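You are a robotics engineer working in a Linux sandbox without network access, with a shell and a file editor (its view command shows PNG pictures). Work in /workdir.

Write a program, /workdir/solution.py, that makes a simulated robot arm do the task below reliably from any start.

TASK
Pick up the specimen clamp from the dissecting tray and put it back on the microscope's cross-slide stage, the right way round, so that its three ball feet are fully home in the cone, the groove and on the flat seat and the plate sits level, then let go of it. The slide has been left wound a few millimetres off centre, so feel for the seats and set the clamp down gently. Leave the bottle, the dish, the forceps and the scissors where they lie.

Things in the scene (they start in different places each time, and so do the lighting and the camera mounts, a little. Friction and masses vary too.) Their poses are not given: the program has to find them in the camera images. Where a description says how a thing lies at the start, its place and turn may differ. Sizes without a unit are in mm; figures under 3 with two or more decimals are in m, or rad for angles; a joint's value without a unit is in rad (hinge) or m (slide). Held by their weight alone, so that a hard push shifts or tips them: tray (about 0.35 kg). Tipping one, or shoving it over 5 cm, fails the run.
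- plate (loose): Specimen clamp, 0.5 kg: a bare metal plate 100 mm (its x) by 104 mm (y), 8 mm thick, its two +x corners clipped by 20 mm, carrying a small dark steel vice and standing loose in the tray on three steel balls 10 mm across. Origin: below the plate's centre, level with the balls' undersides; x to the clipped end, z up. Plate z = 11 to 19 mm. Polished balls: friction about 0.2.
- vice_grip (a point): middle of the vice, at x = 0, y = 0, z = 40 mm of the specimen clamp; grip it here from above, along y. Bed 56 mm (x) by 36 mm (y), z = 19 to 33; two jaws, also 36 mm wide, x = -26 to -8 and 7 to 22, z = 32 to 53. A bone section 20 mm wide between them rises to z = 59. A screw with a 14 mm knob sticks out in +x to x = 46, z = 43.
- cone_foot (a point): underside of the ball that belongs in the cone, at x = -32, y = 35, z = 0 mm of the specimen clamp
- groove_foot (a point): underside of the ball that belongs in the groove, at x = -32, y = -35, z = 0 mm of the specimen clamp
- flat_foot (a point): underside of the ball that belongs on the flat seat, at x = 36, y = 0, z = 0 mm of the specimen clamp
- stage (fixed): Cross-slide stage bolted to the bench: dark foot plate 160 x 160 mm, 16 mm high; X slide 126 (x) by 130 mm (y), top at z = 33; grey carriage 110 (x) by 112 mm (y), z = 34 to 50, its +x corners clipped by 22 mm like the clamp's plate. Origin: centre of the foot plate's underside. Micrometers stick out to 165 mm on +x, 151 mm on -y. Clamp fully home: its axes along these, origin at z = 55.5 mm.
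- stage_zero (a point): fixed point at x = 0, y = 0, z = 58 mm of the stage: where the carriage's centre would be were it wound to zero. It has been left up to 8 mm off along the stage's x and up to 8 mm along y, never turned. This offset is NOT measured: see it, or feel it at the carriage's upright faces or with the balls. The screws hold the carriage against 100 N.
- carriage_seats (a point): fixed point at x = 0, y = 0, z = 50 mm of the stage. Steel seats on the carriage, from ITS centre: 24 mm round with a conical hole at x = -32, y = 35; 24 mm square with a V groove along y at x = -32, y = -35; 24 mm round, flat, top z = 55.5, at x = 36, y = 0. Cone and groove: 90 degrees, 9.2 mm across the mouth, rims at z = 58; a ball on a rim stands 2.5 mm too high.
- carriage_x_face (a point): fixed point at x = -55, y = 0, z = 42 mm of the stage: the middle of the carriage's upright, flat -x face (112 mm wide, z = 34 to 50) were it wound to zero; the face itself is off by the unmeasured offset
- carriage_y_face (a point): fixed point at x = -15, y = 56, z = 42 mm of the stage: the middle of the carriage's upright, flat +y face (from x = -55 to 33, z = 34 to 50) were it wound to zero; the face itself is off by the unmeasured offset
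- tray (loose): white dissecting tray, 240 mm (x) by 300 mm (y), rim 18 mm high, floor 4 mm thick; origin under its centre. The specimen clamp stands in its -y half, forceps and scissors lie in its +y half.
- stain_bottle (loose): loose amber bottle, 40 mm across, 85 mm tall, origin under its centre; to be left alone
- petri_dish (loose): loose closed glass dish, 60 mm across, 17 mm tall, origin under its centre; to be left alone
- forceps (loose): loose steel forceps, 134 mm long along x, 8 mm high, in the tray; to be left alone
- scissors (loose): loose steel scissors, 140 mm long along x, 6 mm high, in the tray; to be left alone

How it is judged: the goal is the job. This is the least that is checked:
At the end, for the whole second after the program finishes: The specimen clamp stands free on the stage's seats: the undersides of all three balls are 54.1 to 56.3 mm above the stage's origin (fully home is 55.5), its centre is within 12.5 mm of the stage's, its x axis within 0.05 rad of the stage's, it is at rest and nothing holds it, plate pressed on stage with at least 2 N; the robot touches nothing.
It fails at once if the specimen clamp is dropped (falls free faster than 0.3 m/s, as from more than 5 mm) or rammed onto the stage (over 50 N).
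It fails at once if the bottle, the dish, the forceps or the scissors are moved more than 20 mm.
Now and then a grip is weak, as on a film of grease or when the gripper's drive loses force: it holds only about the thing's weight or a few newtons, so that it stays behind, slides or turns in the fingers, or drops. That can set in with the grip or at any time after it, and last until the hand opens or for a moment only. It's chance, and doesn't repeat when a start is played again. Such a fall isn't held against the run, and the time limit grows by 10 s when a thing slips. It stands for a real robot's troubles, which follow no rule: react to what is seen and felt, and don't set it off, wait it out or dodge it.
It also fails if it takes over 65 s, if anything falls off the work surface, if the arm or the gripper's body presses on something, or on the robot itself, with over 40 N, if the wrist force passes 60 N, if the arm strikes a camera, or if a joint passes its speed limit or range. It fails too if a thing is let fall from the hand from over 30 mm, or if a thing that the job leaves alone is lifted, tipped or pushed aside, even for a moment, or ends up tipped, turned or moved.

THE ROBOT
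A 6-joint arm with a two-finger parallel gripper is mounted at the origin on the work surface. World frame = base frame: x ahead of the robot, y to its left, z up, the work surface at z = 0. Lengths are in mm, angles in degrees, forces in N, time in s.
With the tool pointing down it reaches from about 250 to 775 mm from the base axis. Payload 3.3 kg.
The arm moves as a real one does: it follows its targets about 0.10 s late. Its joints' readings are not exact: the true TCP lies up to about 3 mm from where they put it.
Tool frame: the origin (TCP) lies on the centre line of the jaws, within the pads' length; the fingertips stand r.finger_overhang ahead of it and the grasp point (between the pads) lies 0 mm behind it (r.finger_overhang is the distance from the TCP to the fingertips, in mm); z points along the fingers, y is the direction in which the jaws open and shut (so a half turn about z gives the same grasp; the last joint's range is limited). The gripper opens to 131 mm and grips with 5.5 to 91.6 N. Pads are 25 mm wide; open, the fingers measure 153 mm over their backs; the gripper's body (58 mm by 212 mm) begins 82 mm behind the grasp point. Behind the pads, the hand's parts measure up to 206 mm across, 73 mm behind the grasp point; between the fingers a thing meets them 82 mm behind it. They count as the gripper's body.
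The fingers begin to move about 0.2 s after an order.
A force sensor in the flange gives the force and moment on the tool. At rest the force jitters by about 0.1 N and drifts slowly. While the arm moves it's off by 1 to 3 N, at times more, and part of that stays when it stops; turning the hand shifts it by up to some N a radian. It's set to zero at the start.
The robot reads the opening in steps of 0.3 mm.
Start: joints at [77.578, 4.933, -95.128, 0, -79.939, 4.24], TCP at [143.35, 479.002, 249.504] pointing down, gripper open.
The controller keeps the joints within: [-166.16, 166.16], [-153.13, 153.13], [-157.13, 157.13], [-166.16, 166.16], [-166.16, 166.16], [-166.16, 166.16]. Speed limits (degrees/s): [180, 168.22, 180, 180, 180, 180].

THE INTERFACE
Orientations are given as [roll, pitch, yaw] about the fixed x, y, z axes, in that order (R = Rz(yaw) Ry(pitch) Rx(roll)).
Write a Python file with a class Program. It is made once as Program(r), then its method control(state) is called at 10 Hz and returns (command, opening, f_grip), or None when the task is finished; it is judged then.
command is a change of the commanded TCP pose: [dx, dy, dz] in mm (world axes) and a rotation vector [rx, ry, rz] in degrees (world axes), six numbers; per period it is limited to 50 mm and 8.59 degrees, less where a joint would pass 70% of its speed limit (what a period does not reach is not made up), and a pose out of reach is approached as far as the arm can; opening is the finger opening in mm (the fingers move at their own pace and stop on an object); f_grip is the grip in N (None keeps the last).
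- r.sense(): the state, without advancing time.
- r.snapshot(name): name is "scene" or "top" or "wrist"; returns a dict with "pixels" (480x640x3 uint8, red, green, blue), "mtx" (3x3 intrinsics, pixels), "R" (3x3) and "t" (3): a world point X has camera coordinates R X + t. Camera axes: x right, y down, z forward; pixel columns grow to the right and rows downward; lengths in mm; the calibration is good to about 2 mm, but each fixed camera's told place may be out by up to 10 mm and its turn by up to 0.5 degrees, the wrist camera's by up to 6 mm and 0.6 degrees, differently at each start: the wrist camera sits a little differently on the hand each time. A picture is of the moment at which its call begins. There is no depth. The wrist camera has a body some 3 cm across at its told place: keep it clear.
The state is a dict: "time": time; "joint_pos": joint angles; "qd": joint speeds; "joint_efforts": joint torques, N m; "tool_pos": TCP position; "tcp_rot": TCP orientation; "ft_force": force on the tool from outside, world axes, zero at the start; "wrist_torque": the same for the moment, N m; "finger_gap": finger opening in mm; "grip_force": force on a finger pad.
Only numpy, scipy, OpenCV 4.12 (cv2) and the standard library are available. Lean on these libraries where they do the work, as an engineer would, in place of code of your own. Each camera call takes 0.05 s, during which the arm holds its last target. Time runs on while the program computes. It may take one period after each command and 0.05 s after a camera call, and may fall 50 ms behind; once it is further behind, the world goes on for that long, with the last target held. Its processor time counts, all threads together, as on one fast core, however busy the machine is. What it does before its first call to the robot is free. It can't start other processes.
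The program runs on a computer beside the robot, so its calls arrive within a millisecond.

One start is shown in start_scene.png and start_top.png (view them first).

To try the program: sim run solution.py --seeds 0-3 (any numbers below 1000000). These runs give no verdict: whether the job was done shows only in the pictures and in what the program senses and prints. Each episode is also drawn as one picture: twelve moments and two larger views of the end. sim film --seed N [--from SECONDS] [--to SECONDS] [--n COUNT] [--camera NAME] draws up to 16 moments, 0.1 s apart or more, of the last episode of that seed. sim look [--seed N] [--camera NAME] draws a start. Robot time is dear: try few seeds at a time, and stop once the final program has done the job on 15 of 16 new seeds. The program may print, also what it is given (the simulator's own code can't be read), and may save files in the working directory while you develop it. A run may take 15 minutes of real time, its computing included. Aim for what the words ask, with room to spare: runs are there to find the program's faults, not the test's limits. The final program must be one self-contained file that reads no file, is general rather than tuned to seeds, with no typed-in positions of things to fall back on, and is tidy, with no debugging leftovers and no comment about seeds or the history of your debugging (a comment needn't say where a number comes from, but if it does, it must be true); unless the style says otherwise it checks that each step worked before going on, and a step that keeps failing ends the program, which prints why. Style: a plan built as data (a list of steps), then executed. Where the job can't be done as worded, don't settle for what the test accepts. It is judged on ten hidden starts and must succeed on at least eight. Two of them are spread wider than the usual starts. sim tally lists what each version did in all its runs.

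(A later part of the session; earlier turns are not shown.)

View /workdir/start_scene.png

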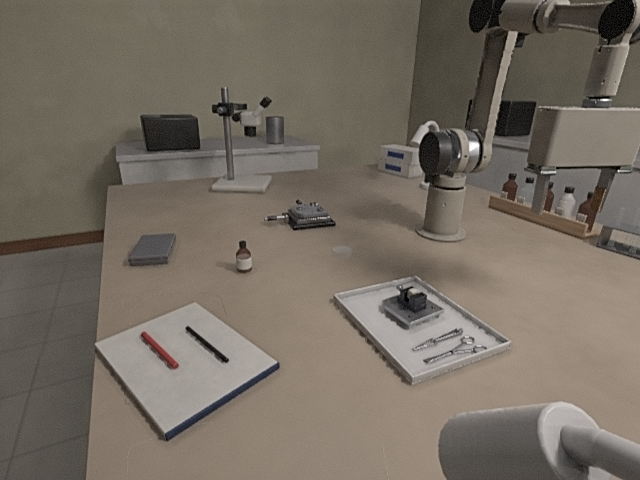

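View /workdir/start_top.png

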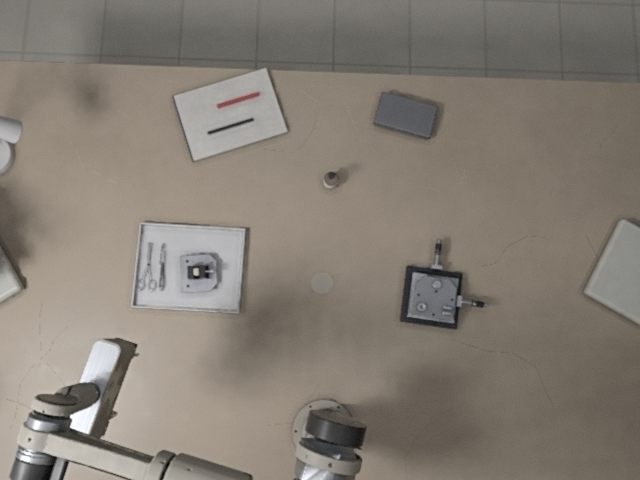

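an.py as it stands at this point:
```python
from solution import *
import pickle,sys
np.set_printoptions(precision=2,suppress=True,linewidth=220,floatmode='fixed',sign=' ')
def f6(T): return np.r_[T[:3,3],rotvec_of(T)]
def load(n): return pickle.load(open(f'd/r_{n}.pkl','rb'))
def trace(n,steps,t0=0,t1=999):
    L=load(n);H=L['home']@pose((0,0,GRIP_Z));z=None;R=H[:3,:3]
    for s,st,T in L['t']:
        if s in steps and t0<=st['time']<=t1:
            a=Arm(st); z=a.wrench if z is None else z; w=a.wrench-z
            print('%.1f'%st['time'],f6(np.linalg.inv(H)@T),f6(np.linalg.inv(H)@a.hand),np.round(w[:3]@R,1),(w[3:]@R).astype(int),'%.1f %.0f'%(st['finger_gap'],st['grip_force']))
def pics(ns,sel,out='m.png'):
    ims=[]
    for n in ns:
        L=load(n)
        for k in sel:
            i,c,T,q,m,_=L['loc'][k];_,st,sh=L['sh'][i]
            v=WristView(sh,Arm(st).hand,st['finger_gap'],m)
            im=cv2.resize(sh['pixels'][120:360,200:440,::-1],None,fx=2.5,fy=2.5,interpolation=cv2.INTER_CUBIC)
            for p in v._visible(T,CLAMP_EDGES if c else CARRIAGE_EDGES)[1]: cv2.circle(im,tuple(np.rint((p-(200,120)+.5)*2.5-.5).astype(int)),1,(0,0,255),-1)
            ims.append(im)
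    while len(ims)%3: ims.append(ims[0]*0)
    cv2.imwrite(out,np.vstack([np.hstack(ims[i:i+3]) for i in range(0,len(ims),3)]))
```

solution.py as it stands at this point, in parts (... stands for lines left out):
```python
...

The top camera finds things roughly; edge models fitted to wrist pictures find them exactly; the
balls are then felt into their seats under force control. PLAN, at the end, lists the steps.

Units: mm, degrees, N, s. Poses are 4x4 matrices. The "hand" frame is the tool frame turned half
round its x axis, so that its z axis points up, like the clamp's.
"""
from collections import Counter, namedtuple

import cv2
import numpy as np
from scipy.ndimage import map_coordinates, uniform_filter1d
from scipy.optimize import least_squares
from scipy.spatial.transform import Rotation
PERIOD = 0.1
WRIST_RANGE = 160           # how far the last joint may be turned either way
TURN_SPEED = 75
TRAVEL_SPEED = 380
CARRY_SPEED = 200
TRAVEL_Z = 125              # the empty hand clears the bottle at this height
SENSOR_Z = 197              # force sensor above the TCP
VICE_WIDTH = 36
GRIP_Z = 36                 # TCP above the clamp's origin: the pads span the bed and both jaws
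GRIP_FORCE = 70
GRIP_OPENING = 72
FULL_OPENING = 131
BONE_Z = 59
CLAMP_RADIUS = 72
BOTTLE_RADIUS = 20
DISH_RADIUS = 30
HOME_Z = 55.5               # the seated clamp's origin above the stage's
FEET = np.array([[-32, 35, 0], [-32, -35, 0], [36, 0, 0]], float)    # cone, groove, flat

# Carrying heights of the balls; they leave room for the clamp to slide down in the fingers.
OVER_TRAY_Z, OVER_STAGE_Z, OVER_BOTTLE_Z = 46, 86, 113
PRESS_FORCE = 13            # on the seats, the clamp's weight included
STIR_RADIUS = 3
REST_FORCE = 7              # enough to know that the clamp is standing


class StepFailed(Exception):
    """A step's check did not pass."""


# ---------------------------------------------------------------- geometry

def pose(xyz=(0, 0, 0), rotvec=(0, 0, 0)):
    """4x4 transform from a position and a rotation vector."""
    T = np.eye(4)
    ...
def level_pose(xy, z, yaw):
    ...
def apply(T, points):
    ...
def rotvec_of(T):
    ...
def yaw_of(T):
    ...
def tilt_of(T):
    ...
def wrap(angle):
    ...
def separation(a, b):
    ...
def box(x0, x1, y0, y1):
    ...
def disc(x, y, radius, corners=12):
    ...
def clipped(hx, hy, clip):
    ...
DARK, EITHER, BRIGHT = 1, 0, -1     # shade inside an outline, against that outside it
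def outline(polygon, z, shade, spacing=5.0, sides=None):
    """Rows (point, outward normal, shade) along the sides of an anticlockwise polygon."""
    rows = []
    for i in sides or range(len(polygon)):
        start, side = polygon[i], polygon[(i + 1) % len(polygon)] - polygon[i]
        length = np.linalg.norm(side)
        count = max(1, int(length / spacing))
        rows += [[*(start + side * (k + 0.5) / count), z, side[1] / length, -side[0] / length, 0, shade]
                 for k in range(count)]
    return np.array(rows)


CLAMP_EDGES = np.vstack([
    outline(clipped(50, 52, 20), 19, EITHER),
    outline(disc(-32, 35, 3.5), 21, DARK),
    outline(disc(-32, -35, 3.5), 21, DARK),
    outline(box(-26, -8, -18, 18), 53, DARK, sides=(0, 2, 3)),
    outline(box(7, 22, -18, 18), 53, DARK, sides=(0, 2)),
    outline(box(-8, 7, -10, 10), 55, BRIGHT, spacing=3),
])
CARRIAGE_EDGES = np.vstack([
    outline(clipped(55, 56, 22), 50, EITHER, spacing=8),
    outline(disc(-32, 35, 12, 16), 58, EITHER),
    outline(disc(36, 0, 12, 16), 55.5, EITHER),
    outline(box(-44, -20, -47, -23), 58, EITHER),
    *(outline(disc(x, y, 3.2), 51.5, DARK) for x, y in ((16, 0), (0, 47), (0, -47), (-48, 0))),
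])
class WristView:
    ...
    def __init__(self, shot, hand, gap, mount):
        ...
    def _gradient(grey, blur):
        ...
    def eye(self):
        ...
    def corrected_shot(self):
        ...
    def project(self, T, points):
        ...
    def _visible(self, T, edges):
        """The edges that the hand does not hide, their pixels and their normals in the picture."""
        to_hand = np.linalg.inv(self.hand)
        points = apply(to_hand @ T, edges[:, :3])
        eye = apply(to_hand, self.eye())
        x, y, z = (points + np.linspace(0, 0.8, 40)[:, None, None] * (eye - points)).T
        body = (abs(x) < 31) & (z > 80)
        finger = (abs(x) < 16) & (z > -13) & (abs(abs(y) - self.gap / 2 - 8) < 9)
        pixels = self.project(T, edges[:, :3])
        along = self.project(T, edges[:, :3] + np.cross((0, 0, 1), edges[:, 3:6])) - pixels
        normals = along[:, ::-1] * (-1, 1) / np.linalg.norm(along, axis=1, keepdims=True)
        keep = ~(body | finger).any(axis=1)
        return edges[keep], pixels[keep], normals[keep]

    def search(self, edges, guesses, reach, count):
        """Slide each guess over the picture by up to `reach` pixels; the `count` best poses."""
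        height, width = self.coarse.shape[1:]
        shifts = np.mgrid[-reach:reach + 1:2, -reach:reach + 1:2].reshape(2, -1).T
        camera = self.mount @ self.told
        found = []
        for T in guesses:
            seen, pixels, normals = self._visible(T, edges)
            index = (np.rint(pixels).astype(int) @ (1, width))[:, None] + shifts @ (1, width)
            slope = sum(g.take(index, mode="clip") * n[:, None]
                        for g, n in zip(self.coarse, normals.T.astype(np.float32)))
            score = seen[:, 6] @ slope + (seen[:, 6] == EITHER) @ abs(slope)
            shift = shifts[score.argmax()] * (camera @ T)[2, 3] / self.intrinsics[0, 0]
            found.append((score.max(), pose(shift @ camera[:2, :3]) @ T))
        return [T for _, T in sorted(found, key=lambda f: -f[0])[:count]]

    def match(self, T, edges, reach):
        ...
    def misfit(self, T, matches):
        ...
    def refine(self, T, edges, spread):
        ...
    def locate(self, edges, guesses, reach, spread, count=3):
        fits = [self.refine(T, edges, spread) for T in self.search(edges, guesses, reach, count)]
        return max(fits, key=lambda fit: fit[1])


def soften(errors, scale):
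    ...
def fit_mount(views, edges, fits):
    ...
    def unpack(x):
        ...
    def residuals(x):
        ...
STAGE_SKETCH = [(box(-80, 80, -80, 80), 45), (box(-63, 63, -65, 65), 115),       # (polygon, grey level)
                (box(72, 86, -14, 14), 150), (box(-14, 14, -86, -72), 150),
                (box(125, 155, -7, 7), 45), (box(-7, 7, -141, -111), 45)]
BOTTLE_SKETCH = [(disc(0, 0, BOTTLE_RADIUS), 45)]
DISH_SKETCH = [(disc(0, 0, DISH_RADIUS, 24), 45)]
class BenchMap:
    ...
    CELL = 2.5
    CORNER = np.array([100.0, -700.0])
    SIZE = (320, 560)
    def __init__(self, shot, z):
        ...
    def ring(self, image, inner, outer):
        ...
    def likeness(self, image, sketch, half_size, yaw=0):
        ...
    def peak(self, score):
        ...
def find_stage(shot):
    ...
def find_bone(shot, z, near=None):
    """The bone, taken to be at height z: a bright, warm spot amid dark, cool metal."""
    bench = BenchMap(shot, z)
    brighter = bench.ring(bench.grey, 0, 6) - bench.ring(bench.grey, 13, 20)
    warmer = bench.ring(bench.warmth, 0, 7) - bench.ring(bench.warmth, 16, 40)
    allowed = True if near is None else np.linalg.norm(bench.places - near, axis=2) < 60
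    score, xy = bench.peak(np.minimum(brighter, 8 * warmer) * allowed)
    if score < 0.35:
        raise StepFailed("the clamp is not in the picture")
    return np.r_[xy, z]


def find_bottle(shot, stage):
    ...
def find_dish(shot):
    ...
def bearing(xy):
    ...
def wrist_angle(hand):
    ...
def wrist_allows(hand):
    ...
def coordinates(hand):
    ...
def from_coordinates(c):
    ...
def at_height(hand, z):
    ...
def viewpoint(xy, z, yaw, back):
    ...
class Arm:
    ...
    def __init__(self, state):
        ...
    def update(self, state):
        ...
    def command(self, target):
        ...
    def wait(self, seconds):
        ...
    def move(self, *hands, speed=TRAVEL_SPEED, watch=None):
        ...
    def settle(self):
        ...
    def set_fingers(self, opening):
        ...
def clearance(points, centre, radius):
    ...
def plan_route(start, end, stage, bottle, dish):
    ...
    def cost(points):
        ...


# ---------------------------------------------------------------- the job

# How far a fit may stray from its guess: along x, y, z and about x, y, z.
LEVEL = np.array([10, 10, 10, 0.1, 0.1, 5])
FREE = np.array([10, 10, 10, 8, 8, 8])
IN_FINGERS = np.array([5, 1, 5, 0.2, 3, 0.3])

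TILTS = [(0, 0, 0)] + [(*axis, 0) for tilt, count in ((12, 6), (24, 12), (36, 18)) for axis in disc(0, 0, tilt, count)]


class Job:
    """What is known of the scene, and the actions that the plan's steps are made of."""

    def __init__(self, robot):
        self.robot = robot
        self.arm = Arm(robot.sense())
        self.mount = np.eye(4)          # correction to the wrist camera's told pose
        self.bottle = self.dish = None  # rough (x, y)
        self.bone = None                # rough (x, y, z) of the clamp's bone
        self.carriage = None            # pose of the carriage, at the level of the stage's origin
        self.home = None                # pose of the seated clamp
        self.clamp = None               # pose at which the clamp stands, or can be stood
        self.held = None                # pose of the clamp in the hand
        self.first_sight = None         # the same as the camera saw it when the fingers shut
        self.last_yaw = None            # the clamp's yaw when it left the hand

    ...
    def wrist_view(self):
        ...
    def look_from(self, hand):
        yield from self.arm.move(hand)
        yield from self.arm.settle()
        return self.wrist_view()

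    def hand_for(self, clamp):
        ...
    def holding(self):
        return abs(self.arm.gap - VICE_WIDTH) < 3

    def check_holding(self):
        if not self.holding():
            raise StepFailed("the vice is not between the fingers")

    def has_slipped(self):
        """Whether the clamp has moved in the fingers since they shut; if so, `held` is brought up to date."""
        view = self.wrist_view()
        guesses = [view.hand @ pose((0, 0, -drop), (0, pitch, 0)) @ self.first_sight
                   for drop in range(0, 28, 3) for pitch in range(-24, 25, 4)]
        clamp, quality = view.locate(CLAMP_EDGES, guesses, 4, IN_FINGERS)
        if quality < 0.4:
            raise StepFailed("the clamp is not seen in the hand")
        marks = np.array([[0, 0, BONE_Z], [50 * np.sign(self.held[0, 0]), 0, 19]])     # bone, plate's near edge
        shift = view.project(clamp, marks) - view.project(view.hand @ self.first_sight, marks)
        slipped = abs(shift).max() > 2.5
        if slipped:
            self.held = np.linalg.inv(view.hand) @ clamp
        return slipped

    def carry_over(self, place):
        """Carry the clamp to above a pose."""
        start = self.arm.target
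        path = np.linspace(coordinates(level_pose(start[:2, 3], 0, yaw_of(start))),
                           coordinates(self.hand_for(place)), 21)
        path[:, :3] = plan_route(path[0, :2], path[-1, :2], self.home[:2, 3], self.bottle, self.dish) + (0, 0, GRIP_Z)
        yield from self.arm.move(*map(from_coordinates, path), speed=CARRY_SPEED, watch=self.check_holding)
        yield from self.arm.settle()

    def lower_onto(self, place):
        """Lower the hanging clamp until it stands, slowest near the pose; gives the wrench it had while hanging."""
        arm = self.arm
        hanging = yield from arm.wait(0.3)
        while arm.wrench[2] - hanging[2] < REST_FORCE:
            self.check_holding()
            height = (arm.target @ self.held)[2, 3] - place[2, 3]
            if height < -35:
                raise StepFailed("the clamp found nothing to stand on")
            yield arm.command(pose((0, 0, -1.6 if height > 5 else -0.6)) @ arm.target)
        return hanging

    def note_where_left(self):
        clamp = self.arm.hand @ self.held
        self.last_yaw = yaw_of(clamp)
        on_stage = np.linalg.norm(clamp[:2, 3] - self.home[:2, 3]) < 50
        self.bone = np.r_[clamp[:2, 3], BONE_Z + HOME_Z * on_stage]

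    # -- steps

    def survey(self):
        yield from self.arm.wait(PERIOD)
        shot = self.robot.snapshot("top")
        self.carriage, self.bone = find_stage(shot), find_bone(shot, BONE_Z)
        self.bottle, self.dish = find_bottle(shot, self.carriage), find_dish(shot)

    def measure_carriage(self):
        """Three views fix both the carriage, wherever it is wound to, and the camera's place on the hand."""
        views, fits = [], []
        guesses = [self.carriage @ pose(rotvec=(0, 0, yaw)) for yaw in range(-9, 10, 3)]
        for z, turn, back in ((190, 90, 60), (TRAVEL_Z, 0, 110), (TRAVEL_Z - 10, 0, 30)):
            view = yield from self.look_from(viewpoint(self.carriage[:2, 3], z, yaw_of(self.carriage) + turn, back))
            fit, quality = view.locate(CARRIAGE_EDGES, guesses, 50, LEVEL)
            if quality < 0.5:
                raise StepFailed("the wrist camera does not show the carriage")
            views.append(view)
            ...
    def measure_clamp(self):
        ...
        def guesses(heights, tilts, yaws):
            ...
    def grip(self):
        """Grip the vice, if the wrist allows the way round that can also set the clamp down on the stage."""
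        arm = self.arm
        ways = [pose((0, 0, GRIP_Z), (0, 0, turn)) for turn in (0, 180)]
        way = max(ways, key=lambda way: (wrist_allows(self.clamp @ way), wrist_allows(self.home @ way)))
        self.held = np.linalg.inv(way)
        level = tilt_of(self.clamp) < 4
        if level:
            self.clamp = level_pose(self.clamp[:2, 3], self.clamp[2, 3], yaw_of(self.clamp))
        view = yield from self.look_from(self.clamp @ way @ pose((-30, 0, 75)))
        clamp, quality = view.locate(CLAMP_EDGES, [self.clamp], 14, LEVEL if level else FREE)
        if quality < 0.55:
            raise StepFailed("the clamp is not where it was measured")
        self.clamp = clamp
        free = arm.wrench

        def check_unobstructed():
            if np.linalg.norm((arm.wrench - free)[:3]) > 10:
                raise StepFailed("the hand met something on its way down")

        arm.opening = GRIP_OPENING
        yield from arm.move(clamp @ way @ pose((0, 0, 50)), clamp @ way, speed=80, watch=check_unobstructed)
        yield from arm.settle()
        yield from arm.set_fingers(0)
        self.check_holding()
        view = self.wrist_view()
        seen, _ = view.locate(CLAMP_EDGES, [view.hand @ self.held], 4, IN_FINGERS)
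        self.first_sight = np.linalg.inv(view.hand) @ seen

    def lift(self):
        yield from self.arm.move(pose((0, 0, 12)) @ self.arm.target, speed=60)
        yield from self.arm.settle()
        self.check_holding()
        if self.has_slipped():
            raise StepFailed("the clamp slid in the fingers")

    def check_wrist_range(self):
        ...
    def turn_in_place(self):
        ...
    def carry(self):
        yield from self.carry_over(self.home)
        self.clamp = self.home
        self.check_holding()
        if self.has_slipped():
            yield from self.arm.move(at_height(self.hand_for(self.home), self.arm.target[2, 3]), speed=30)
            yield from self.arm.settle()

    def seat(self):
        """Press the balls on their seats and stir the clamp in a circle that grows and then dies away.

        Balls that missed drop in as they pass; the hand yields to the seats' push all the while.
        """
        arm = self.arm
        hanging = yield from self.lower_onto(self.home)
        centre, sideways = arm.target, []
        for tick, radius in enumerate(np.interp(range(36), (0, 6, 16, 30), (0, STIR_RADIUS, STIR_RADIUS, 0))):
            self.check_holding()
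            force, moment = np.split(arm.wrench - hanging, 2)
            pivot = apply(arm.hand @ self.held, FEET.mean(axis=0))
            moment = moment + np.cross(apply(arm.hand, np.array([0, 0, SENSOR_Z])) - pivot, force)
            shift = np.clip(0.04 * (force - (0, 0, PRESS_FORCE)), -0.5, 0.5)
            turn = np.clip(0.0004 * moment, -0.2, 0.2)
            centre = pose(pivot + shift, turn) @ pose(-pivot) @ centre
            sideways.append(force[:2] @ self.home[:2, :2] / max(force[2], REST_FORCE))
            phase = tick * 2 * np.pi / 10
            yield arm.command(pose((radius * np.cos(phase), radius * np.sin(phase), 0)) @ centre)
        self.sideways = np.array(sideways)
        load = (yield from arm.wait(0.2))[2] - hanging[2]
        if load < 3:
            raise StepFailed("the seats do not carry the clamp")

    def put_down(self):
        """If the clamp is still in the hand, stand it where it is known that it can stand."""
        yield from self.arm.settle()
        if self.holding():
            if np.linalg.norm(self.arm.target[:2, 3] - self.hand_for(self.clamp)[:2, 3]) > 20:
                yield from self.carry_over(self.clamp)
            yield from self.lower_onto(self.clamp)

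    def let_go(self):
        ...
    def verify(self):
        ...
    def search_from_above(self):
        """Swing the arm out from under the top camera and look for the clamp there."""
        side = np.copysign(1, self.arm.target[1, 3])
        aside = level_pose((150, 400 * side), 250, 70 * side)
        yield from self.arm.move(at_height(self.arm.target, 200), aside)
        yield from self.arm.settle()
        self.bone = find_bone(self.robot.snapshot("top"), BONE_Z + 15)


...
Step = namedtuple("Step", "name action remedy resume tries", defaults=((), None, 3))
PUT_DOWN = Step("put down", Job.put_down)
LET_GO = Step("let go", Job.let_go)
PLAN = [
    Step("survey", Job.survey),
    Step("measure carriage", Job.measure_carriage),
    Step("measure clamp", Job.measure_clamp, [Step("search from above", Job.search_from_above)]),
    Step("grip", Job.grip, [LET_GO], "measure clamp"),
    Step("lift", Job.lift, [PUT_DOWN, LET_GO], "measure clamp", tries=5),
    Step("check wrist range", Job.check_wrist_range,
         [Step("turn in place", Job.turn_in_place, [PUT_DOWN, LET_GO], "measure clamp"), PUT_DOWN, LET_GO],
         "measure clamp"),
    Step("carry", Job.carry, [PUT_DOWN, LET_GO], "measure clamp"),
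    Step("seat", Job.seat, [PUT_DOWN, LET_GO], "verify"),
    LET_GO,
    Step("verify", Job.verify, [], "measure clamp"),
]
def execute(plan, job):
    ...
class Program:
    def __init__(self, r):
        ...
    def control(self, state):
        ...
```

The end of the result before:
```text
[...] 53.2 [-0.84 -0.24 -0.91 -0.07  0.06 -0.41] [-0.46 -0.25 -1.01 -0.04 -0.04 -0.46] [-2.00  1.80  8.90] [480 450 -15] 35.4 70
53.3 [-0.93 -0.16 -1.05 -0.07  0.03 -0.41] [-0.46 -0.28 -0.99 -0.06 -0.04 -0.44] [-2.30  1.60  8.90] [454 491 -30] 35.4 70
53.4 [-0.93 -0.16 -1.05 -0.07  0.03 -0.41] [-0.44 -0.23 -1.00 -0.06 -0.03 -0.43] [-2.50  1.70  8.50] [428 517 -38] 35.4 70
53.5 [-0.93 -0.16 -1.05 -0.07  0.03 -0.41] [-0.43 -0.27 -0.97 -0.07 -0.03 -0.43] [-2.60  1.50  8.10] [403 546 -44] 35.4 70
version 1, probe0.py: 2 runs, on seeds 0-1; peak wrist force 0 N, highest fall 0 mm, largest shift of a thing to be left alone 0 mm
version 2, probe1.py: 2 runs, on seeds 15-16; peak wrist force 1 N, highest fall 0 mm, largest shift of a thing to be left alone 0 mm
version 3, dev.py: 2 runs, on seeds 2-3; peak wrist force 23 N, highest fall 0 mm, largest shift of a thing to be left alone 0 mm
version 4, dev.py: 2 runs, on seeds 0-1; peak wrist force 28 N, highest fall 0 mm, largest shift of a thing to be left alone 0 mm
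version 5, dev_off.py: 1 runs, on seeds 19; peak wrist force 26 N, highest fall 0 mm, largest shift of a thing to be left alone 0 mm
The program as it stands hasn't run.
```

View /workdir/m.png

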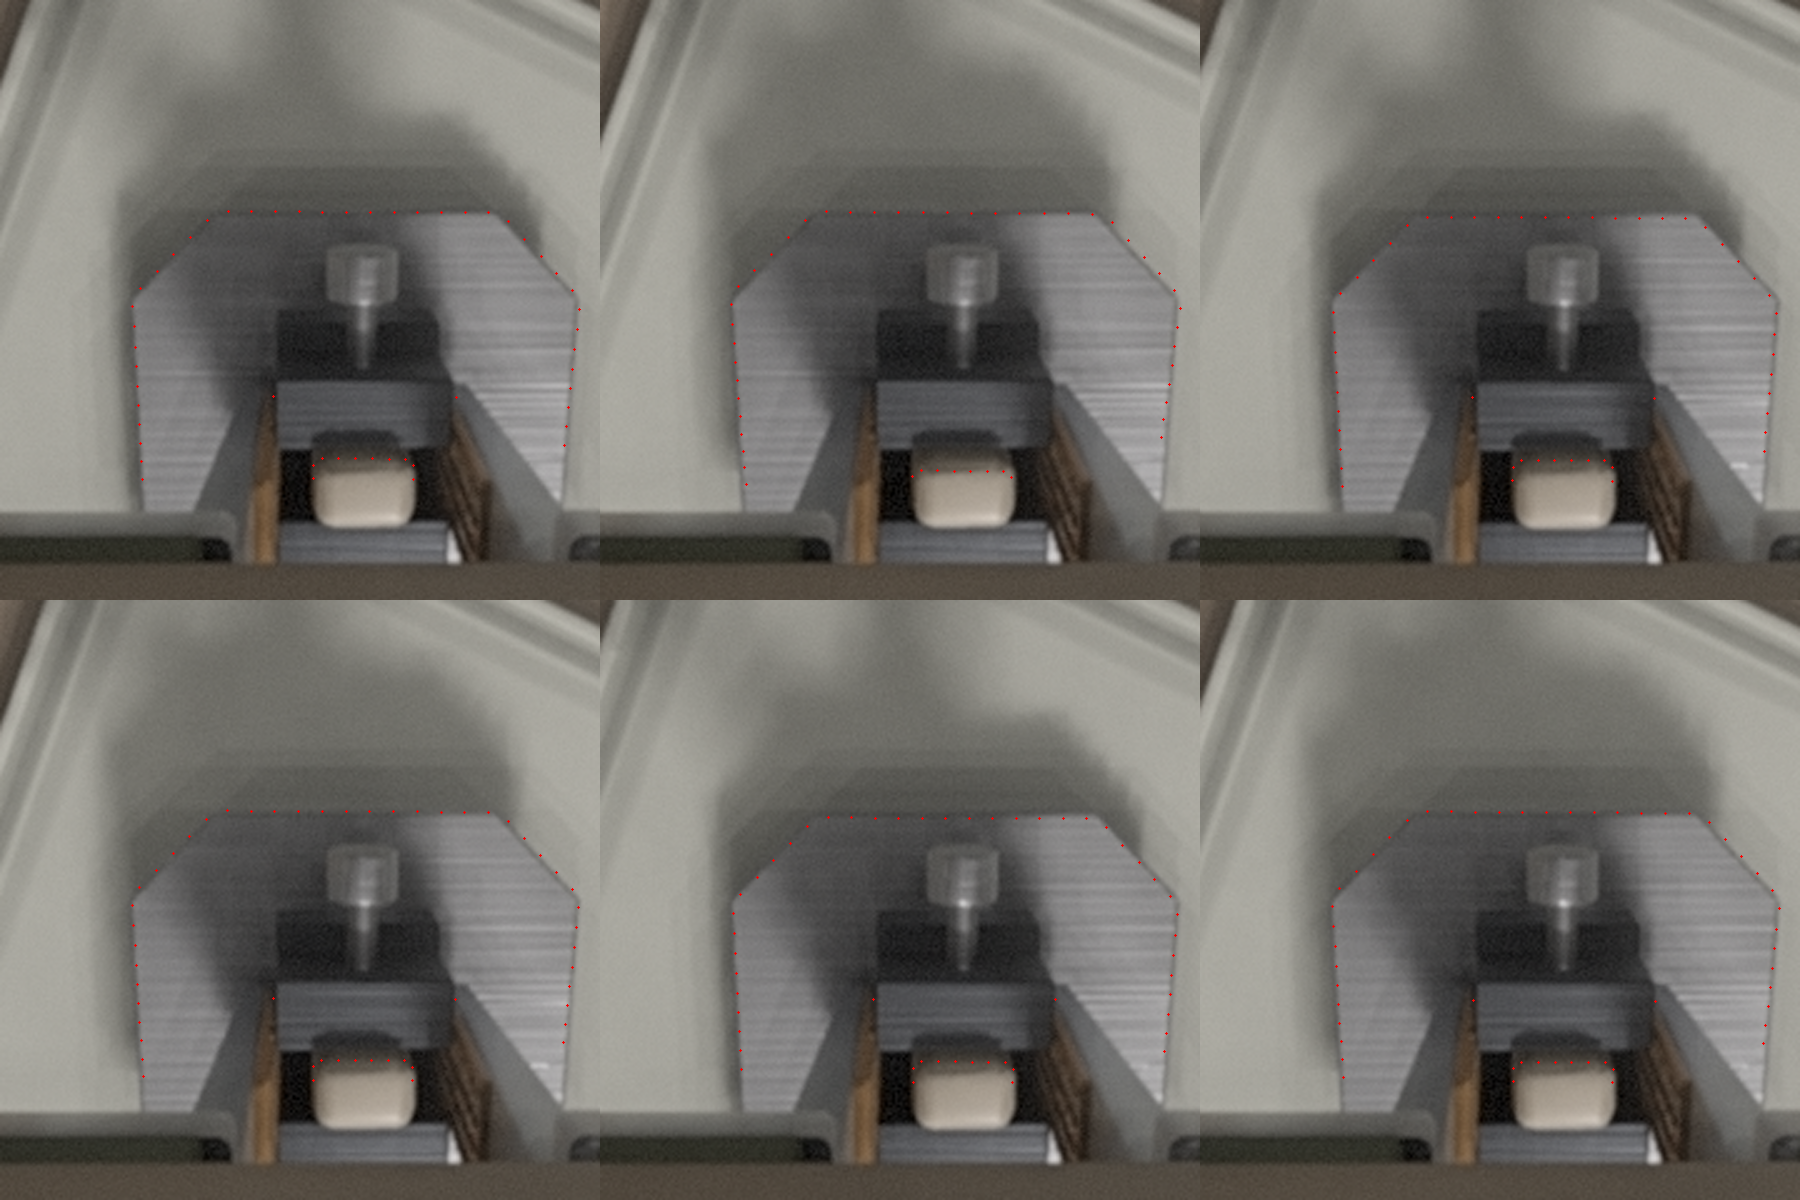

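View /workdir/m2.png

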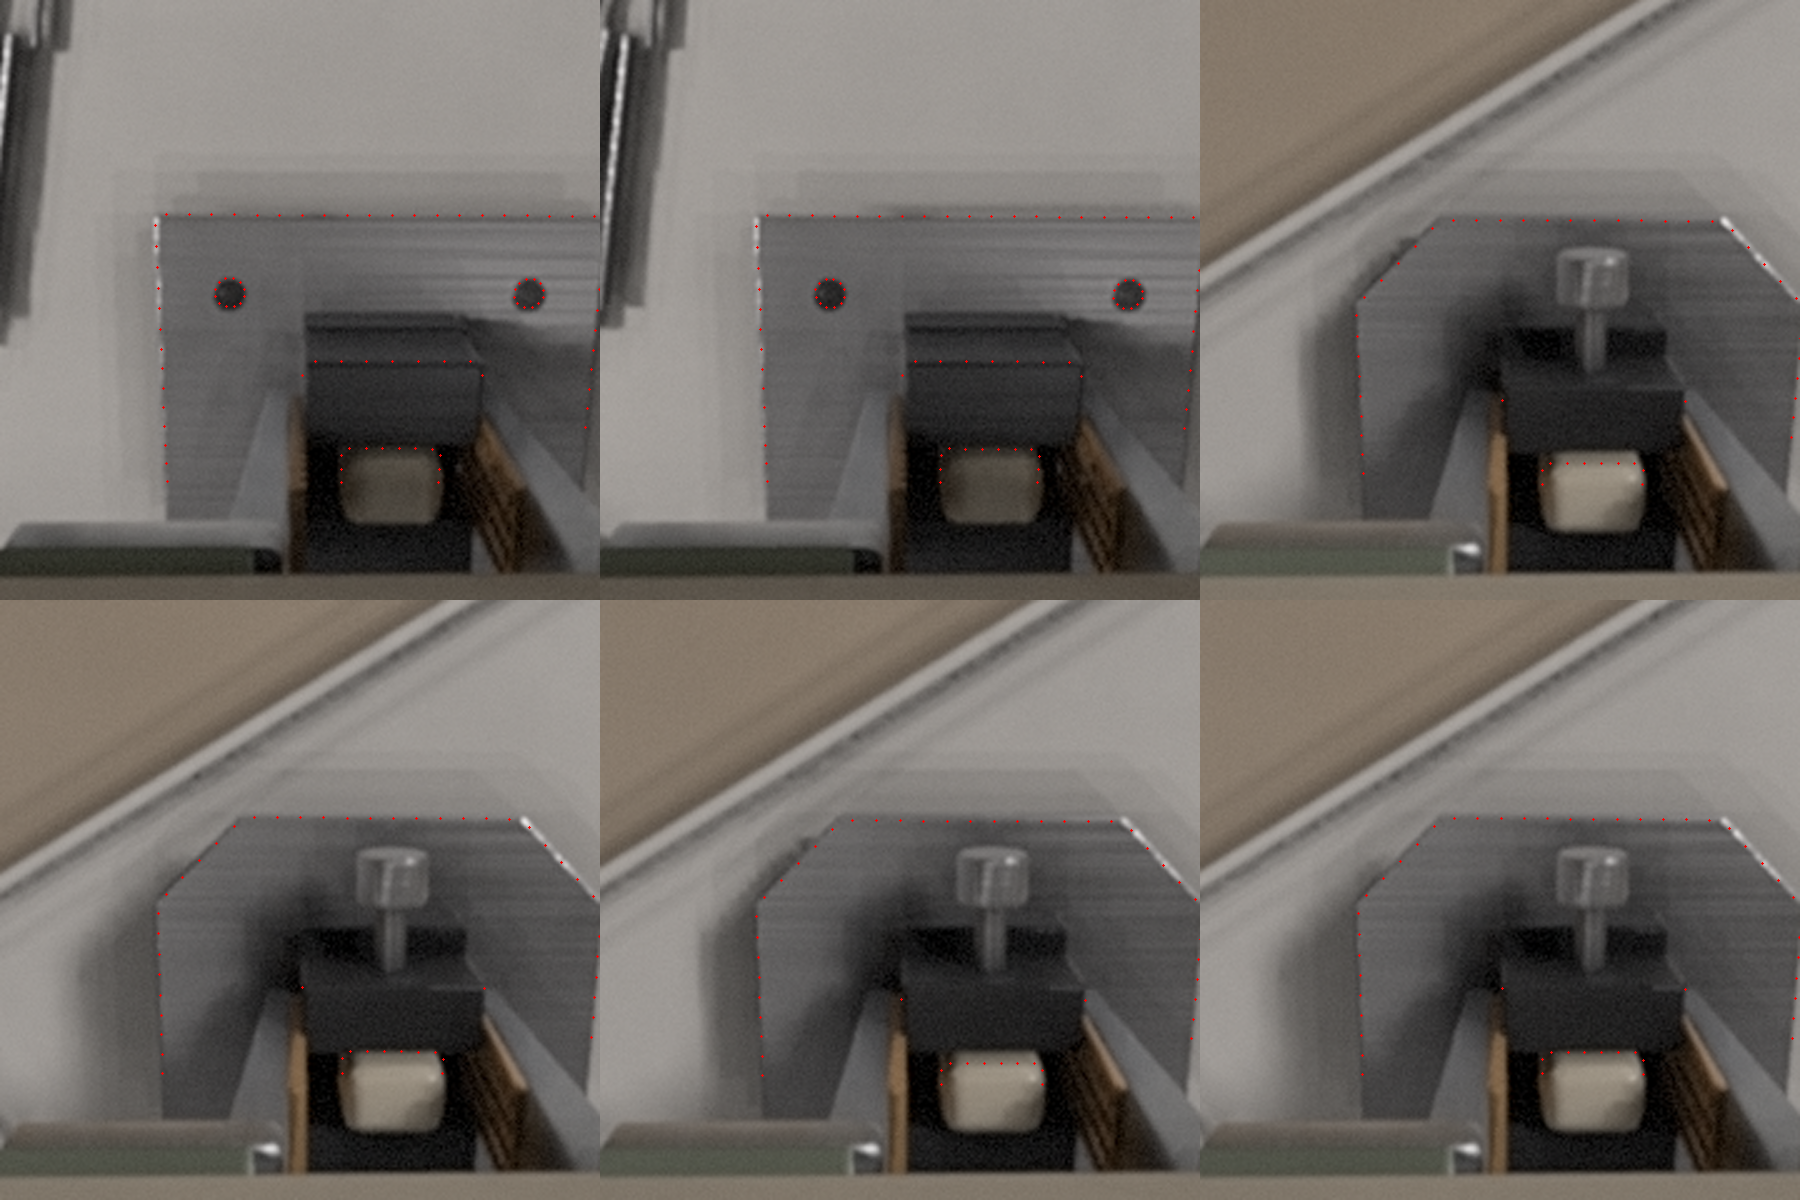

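```bash
cd /workdir; python3 - <<'E'
s=open('solution.py').read()
old="body = (abs(x) < 31) & (z > 80)"
assert old in s
s=s.replace(old,"body = (abs(x) < 22) & (z > np.where(abs(y) < self.gap / 2, 82, 70))")
open('solution.py','w').write(s)
E
cat > t4.py <<'E'
from an import *
def patch(v,T,pad):
    p=v.project(v.hand,np.array([[-9,-15,19],[-9,15,19],[46,-15,7],[46,15,7.]]))
    (c0,r0),(c1,r1)=p.min(0).astype(int),p.max(0).astype(int)
    return abs(v.coarse).transpose(1,2,0)[r0-pad:r1+pad,c0:c1].copy()
for n in (50310,65755,60568,87492,60187):
    L=load(n);print(n)
    for i,k,T,q,m,step in L['loc']:
        _,st,sh=L['sh'][i]
        if st['finger_gap']>40: continue
        v=WristView(sh,Arm(st).hand,st['finger_gap'],m);inv=np.linalg.inv(v.hand)
        if step=='grip':
            held=pose((0,0,-36),(0,0,0 if (inv@T)[0,0]>0 else 180))
            T,q=v.locate(CLAMP_EDGES,[v.hand@held],4,IN_FINGERS);first=inv@T;ref=patch(v,T,0);print(' ref',round(q,2),f6(first@np.linalg.inv(held)))
        else:
            G=[v.hand@pose((0,0,-d),(0,p,0))@first for d in range(0,28,3) for p in range(-24,25,4)]
            T,q=v.locate(CLAMP_EDGES,G,4,IN_FINGERS)
            marks=np.array([[0,0,59],[50*np.sign(held[0,0]),0,19]])
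            c=cv2.matchTemplate(patch(v,T,20),ref,cv2.TM_CCOEFF_NORMED).ravel()
            print('   ',step,round(q,2),f6(inv@T@np.linalg.inv(held)),(v.project(T,marks)-v.project(v.hand@first,marks)).ravel(),'tm',c.argmax()-20,c.max().round(2),c[20].round(2))
E
python3 t4.py
```

```text
50310
 ref 0.78 [ 0.20  0.69 -1.65  0.01  0.63  0.03]
    carry 0.73 [-1.21  0.88 -3.52  0.01 -6.61  0.08] [-1.01  6.00  0.27  0.38] tm 0 0.96 0.96
    carry 0.65 [-0.55 -0.20 -3.08  0.04 -5.92 -0.08] [ 1.27  4.78  2.40 -0.54] tm 0 0.67 0.67
    seat 0.62 [ -1.73  -0.40  -4.06   0.03 -10.25   0.03] [ 1.25  8.85  3.04  0.94] tm 0 0.68 0.68
65755
 ref 0.61 [-0.18 -0.39 -1.50  0.04 -3.19  0.07]
    carry 0.67 [ -1.26   0.37  -6.78   0.05 -13.43   0.07] [-2.81  4.04 -0.77 -0.31] tm 0 0.94 0.94
    carry 0.84 [-0.07  0.12  0.75  0.04 -0.73  0.15] [-0.57  0.04 -1.06  1.00] tm 0 0.55 0.55
    seat 0.78 [-0.07  0.63  1.37  0.12 -0.71  0.16] [-1.45  0.61 -1.95  1.13] tm 0 0.55 0.55
60568
 ref 0.72 [-0.35 -0.43 -2.19  0.03 -0.64  0.11]
    lift 0.76 [-0.82 -0.26 -3.49  0.05 -0.53  0.07] [-0.62 -0.39 -0.49  0.55] tm 0 0.96 0.96
 ref 0.69 [-1.25 -0.19 -0.06 -0.02 -0.66 -0.06]
    lift 0.7 [-1.11 -0.31 -1.56 -0.04 -3.82 -0.09] [-0.14  0.65  0.53 -1.40] tm 0 0.96 0.96
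 ref 0.72 [-1.21 -0.12  0.33 -0.05  0.18 -0.08]
    lift 0.64 [-1.10 -0.08  0.36 -0.08  0.34 -0.13] [-0.08 -0.31  0.02 -0.14] tm 0 0.95 0.95
 ref 0.69 [-1.12 -0.14  0.43 -0.05  0.65 -0.06]
    lift 0.7 [-1.33 -0.29 -0.58 -0.07 -0.50 -0.08] [ 0.03  0.31  0.31 -0.23] tm 0 0.96 0.96
 ref 0.7 [-1.21 -0.17  0.37 -0.04  0.11 -0.06]
Traceback (most recent call last):
  File "/workdir/t4.py", line 19, in <module>
    c=cv2.matchTemplate(patch(v,T,20),ref,cv2.TM_CCOEFF_NORMED).ravel()
      ~~~~~~~~~~~~~~~~~^^^^^^^^^^^^^^^^^^^^^^^^^^^^^^^^^^^^^^^^
cv2.error: OpenCV(4.12.0) /io/opencv/modules/imgproc/src/templmatch.cpp:1179: error: (-215:Assertion failed) _img.size().height <= _templ.size().height && _img.size().width <= _templ.size().width in function 'matchTemplate'
```

```bash
cd /workdir; python3 - <<'E'
s=open('solution.py').read()
def rep(a,b):
    global s
    assert s.count(a)==1,a
    s=s.replace(a,b)
def between(a,b,new):
    global s
    i=s.index(a);j=s.index(b,i);s=s[:i]+new+s[j:]
rep("IN_FINGERS = np.array([5, 1, 5, 0.2, 3, 0.3])\n","")
rep("        self.first_sight = None         # the same as the camera saw it when the fingers shut\n",
"        self.gripped_view = None        # wrist picture taken when the fingers shut\n        self.slipped = False            # whether the clamp has moved in them since\n")
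rep("        self.mount = np.eye(4) ","        self.start = self.arm.hand      # from here the arm hides nothing from the top camera\n        self.mount = np.eye(4) ")
between("    def has_slipped","    def carry_over",'''    def look_for_slip(self):
        """Compare the edges of the vice with how they lay in the picture when the fingers shut."""
        before, now, reach = self.gripped_view, self.wrist_view(), 25
        corners = before.project(before.hand, np.array([[-9, -15, 19], [-9, 15, 19], [46, 0, 7]]))
        (left, top), (right, bottom) = corners.min(axis=0).astype(int), corners.max(axis=0).astype(int)
        likeness = cv2.matchTemplate(np.dstack(abs(now.coarse))[top - reach:bottom + reach, left:right],
                                     np.dstack(abs(before.coarse))[top:bottom, left:right], cv2.TM_CCOEFF_NORMED)
        self.slipped = abs(likeness.argmax() - reach) > 1 or likeness.max() < 0.25

''')
between("    def lower_onto","    def note_where_left",'''    def lower_onto(self, place):
        """Lower the hanging clamp until it stands; gives the wrench it had while hanging.

        The hand goes slowly wherever a touch is likely, which after a slip is all the way.
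        """
        arm = self.arm
        hanging = yield from arm.wait(0.3)
        while True:
            self.check_holding()
            load = arm.wrench[2] - hanging[2]
            height = (arm.target @ self.held)[2, 3] - place[2, 3]
            touching = load > TOUCH_FORCE
            if load > REST_FORCE or (touching and height < -5):
                return hanging
            if height < -35:
                raise StepFailed("the clamp found nothing to stand on")
            step = 0.45 if self.slipped or height < 4 else 1.3
            yield arm.command(pose((0, 0, -step / 3 if touching else -step)) @ arm.target)

    def yield_to_seats(self, hand, wrench):
        """One period's admittance: the hand pose eased towards a purely vertical press amid the three balls."""
        force, moment = np.split(wrench, 2)
        pivot = apply(self.arm.hand @ self.held, FEET.mean(axis=0))
        pivot[2] = self.home[2, 3]
        moment = moment + np.cross(apply(self.arm.hand, np.array([0, 0, SENSOR_Z])) - pivot, force)
        axes = self.home[:3, :3]
        shift = np.clip(0.04 * (force - (0, 0, PRESS_FORCE)), -0.5, 0.5)
        turn = axes @ np.clip(moment @ axes * (0, 0.0005, 0.0002), -0.25, 0.25)
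        return pose(pivot + shift, turn) @ pose(-pivot) @ hand

''')
between("        view = self.wrist_view()\n        seen, _","\n    def lift","        self.gripped_view, self.slipped = self.wrist_view(), False\n")
rep("        if self.has_slipped():\n            raise","        self.look_for_slip()\n        if self.slipped:\n            raise")
between("        if self.has_slipped():","    def put_down",'''        self.look_for_slip()

    def seat(self):
        """Press the balls on the seats and stir the clamp in a circle until it resists every way.

        The circle widens while the balls merely slide, so that ones that missed drop in as they pass.
        """
        arm = self.arm
        hanging = yield from self.lower_onto(self.home)
        centre, radius, caught = arm.target, 0, False
        resistance = deque(maxlen=STIR_PERIODS)     # sideways force over load, for the last circle
        for tick in count():
            self.check_holding()
            wrench = arm.wrench - hanging
            resistance.append(wrench[:2] @ self.home[:2, :2] / max(wrench[2], REST_FORCE))
            caught = caught or (tick > STIR_PERIODS and np.ptp(resistance, axis=0).min() > 2 * CAUGHT_RATIO)
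            if caught or tick > 5 * STIR_PERIODS:
                radius -= max(0.25, radius / 8)
                if radius < -1:
                    break
            else:
                radius = np.clip(radius + 0.06 * (7 - np.linalg.norm(wrench[:2])), 0, 7)
            centre = self.yield_to_seats(centre, wrench)
            offset = disc(0, 0, max(radius, 0), STIR_PERIODS)[tick % STIR_PERIODS]
            yield arm.command(pose((*offset, 0)) @ centre)
        if not caught:
            raise StepFailed("the balls were not felt to catch in the seats")
        if (yield from arm.wait(0.2))[2] - hanging[2] < TOUCH_FORCE:
            raise StepFailed("the seats do not carry the clamp")

''')
between("STIR_RADIUS","REST_FORCE","")
rep("# enough to know that the clamp is standing\n","""# enough to know that the clamp is standing
TOUCH_FORCE = 2
CAUGHT_RATIO = 0.4          # sideways force over load that the balls' friction alone cannot give
STIR_PERIODS = 12           # control periods to one circle
""")
rep("from collections import Counter, namedtuple","from collections import Counter, deque, namedtuple\nfrom itertools import count")
s=s.replace("guesses, reach, count)","guesses, reach, keep)").replace("`count` best","`keep` best").replace("[:count]","[:keep]").replace("count=3","keep=3").replace("count=12","keep=12")
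s=s.replace("count = max(1, int(length / spacing))","pieces = max(1, int(length / spacing))").replace("(k + 0.5) / count","(k + 0.5) / pieces").replace("range(count)]","range(pieces)]").replace("for tilt, count in","for tilt, ways in").replace("tilt, count)]","tilt, ways)]")
rep("axis=2) < 60","axis=2) < 110")
between("        side = np.copysign","        yield from self.arm.settle()","        yield from self.arm.move(at_height(self.arm.target, 180), self.start)\n")
open('solution.py','w').write(s)
h=open('harness.txt').read()
h=h.replace("if s.name=='seat' and hasattr(job,'sideways'): print('   side',job.sideways.max(0),job.sideways.min(0))","""if s.name=='carry': print('   slipped',job.slipped)
            if s.name=='seat':
                z=[x[1]['ft_force'][2] for x in LOG['t'] if x[0]=='seat']; print('   peak load %.0f'%(max(z)-z[1]),'at',f6(np.linalg.inv(job.home)@job.arm.hand@job.held))""")
open('harness.txt','w').write(h)
E
cat > t4.py <<'E'
from an import *
for n in (50310,65755,60568,87492,60187):
    L=load(n);o=[];j=Job.__new__(Job)
    for i,k,T,q,m,step in L['loc']:
        _,st,sh=L['sh'][i]
        if st['finger_gap']>40: continue
        v=WristView(sh,Arm(st).hand,st['finger_gap'],m)
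        if step=='grip': j.gripped_view=v
        else: j.wrist_view=lambda:v; j.look_for_slip(); o.append((step,bool(j.slipped)))
    print(n,o)
E
python3 t4.py; cat solution.py harness.txt > dev.py; sim run dev.py --seeds 0; cat solution.py off.txt harness.txt > dev_off.py; sim run dev_off.py --seeds 19
```

```text
50310 [('carry', False), ('carry', False), ('seat', False)]
65755 [('carry', False), ('carry', False), ('seat', False)]
60568 [('lift', False), ('lift', False), ('lift', False), ('lift', False), ('lift', False), ('lift', False)]
87492 [('lift', False), ('lift', False), ('lift', False), ('lift', False), ('carry', False)]
60187 [('lift', False), ('lift', True), ('lift', False), ('carry', False), ('lift', False), ('lift', False), ('carry', False)]
seed 0: ran (45.96 s, 0.36 s of it while the program computed)
  peaks (forces smoothed over 0.04 s; joint_speed as a share of its limit): {'wrist_N': 21.22, 'joint_speed': 0.45}
  printed:
    0.0 survey
       bottle [685.   5.] dish [472.5   5. ]
    0.4 measure carriage
        loc q0.90 w [ 638.11 -131.8    -0.45] tilt 0.0 hand [  63.55    0.19 -191.69    0.09    0.11  -91.52]
        loc q0.87 w [ 633.67 -129.92   -0.38] tilt 0.0 hand [ 104.74    3.46 -125.86   -0.      0.04   -1.53]
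        loc q0.83 w [ 634.2  -129.56    1.28] tilt 0.0 hand [  24.91    3.79 -114.64   -0.02    0.1    -1.47]
    7.0 measure clamp
        loc q0.85 w [499.53 208.85   5.37] tilt 1.6 hand [  42.53   -0.25 -119.59    0.55    2.15 -142.92]
    8.8 grip
        loc q0.76 w [499.31 207.34   6.  ] tilt 0.0 hand [  28.94   -1.37 -110.97   -0.07    0.04 -179.61]
    12.8 lift
    13.8 check wrist range
    Step 'check wrist range' failed: held this way round, the wrist cannot turn the clamp to suit the stage. Recovering.
    13.8 turn in place
    14.9 put down
    17.1 let go
    18.8 measure clamp
        loc q0.79 w [499.5  208.3    3.54] tilt 0.8 hand [  49.6     0.27 -122.54    0.3    -1.25  179.69]
    19.7 grip
        loc q0.80 w [499.85 207.43   3.33] tilt 0.0 hand [  29.28    0.91 -111.6    -0.      0.03    0.04]
    25.5 lift
    26.5 check wrist range
    26.5 carry
       slipped False
    30.1 seat
       peak load 26 at [ 0.2  -0.25 -0.57 -0.07 -0.15 -0.12]
    Step 'seat' failed: the balls were not felt to catch in the seats. Recovering.
    41.1 put down
    42.4 let go
    43.8 verify
        loc q0.83 w [ 637.45 -128.05   56.68] tilt 0.1 hand [ 30.72  -0.22 -84.87   0.03   0.19   0.09] home [0.37 0.4  1.18 0.01 0.   0.08]
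    The clamp is home: its balls are seen within 0.5 mm of their seats.
    end d/r_60568.pkl mount [ 2.88  1.08  0.31 -0.33 -0.18  0.25] max j6 130
seed 0 drawn, picture: /workdir/pics/film_10_0.png
1 run
seed 19: ran (55.18 s, 0.28 s of it while the program computed)
  peaks (forces smoothed over 0.04 s; joint_speed as a share of its limit): {'wrist_N': 25.78, 'joint_speed': 0.46}
  printed:
    0.0 survey
       bottle [675.   42.5] dish [430.  30.]
    0.4 measure carriage
        loc q0.90 w [598.19 -95.3   -1.48] tilt 0.0 hand [  49.85    6.1  -192.7     0.07    0.1   -90.42]
        loc q0.86 w [599.07 -95.47  -1.16] tilt 0.0 hand [ 104.42  -10.41 -126.64   -0.      0.03   -0.45]
        loc q0.84 w [599.42 -94.21  -1.4 ] tilt 0.0 hand [  24.24   -9.27 -117.04   -0.02    0.08   -0.44]
    6.8 measure clamp
        loc q0.83 w [575.91 271.29   3.55] tilt 0.4 hand [  46.27  -10.01 -122.1     0.28    0.33   37.45]
    8.6 grip
        loc q0.87 w [575.48 271.05   2.46] tilt 0.0 hand [  29.3     0.08 -112.42    0.07    0.03    0.02]
    12.9 lift
    13.8 check wrist range
    13.8 carry
       slipped False
    17.4 seat
       peak load 28 at [-1.6  -5.89  0.41  0.01  1.56 -0.17]
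    Step 'seat' failed: the balls were not felt to catch in the seats. Recovering.
    29.1 put down
    30.5 let go
    31.9 verify
        loc q0.86 w [ 596.57 -101.24   53.79] tilt 0.1 hand [ 29.38  -6.68 -87.88   0.04   0.24   1.38] home [-0.84 -6.16 -1.49  0.02  0.01  1.41]
    Step 'verify' failed: the clamp is not home: 7.2 mm off, 86% of its edges found. Recovering.
    32.7 measure clamp
        loc q0.80 w [597.19 -99.79  55.34] tilt 2.6 hand [  50.31    1.11 -126.8     2.43    1.07    1.8 ] home [-0.69 -4.58  0.06  2.39  0.81  1.81]
    33.9 grip
        loc q0.82 w [ 596.92 -101.52   54.92] tilt 0.0 hand [  30.64   -1.6  -110.82    0.06   -0.06   -0.37] home [-0.42 -6.32 -0.35 -0.04 -0.07  1.46]
    37.1 lift
    38.1 check wrist range
    38.1 carry
       slipped False
    39.0 seat
       peak load 31 at [ 0.83  0.08 -0.05  0.08 -0.26 -0.32]
    Step 'seat' failed: the balls were not felt to catch in the seats. Recovering.
    50.5 put down
    51.6 let go
    53.0 verify
        loc q0.81 w [599.05 -95.56  53.51] tilt 0.1 hand [ 29.68   0.21 -87.98   0.11   0.23  -0.05] home [-0.2   0.01 -1.77  0.01  0.   -0.01]
    The clamp is home: its balls are seen within 0.2 mm of their seats.
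    end d/r_60187.pkl mount [-0.16 -0.52  0.8  -0.03 -0.3   0.8 ] max j6 82
seed 19 drawn, picture: /workdir/pics/film_11_19.png
1 run
```

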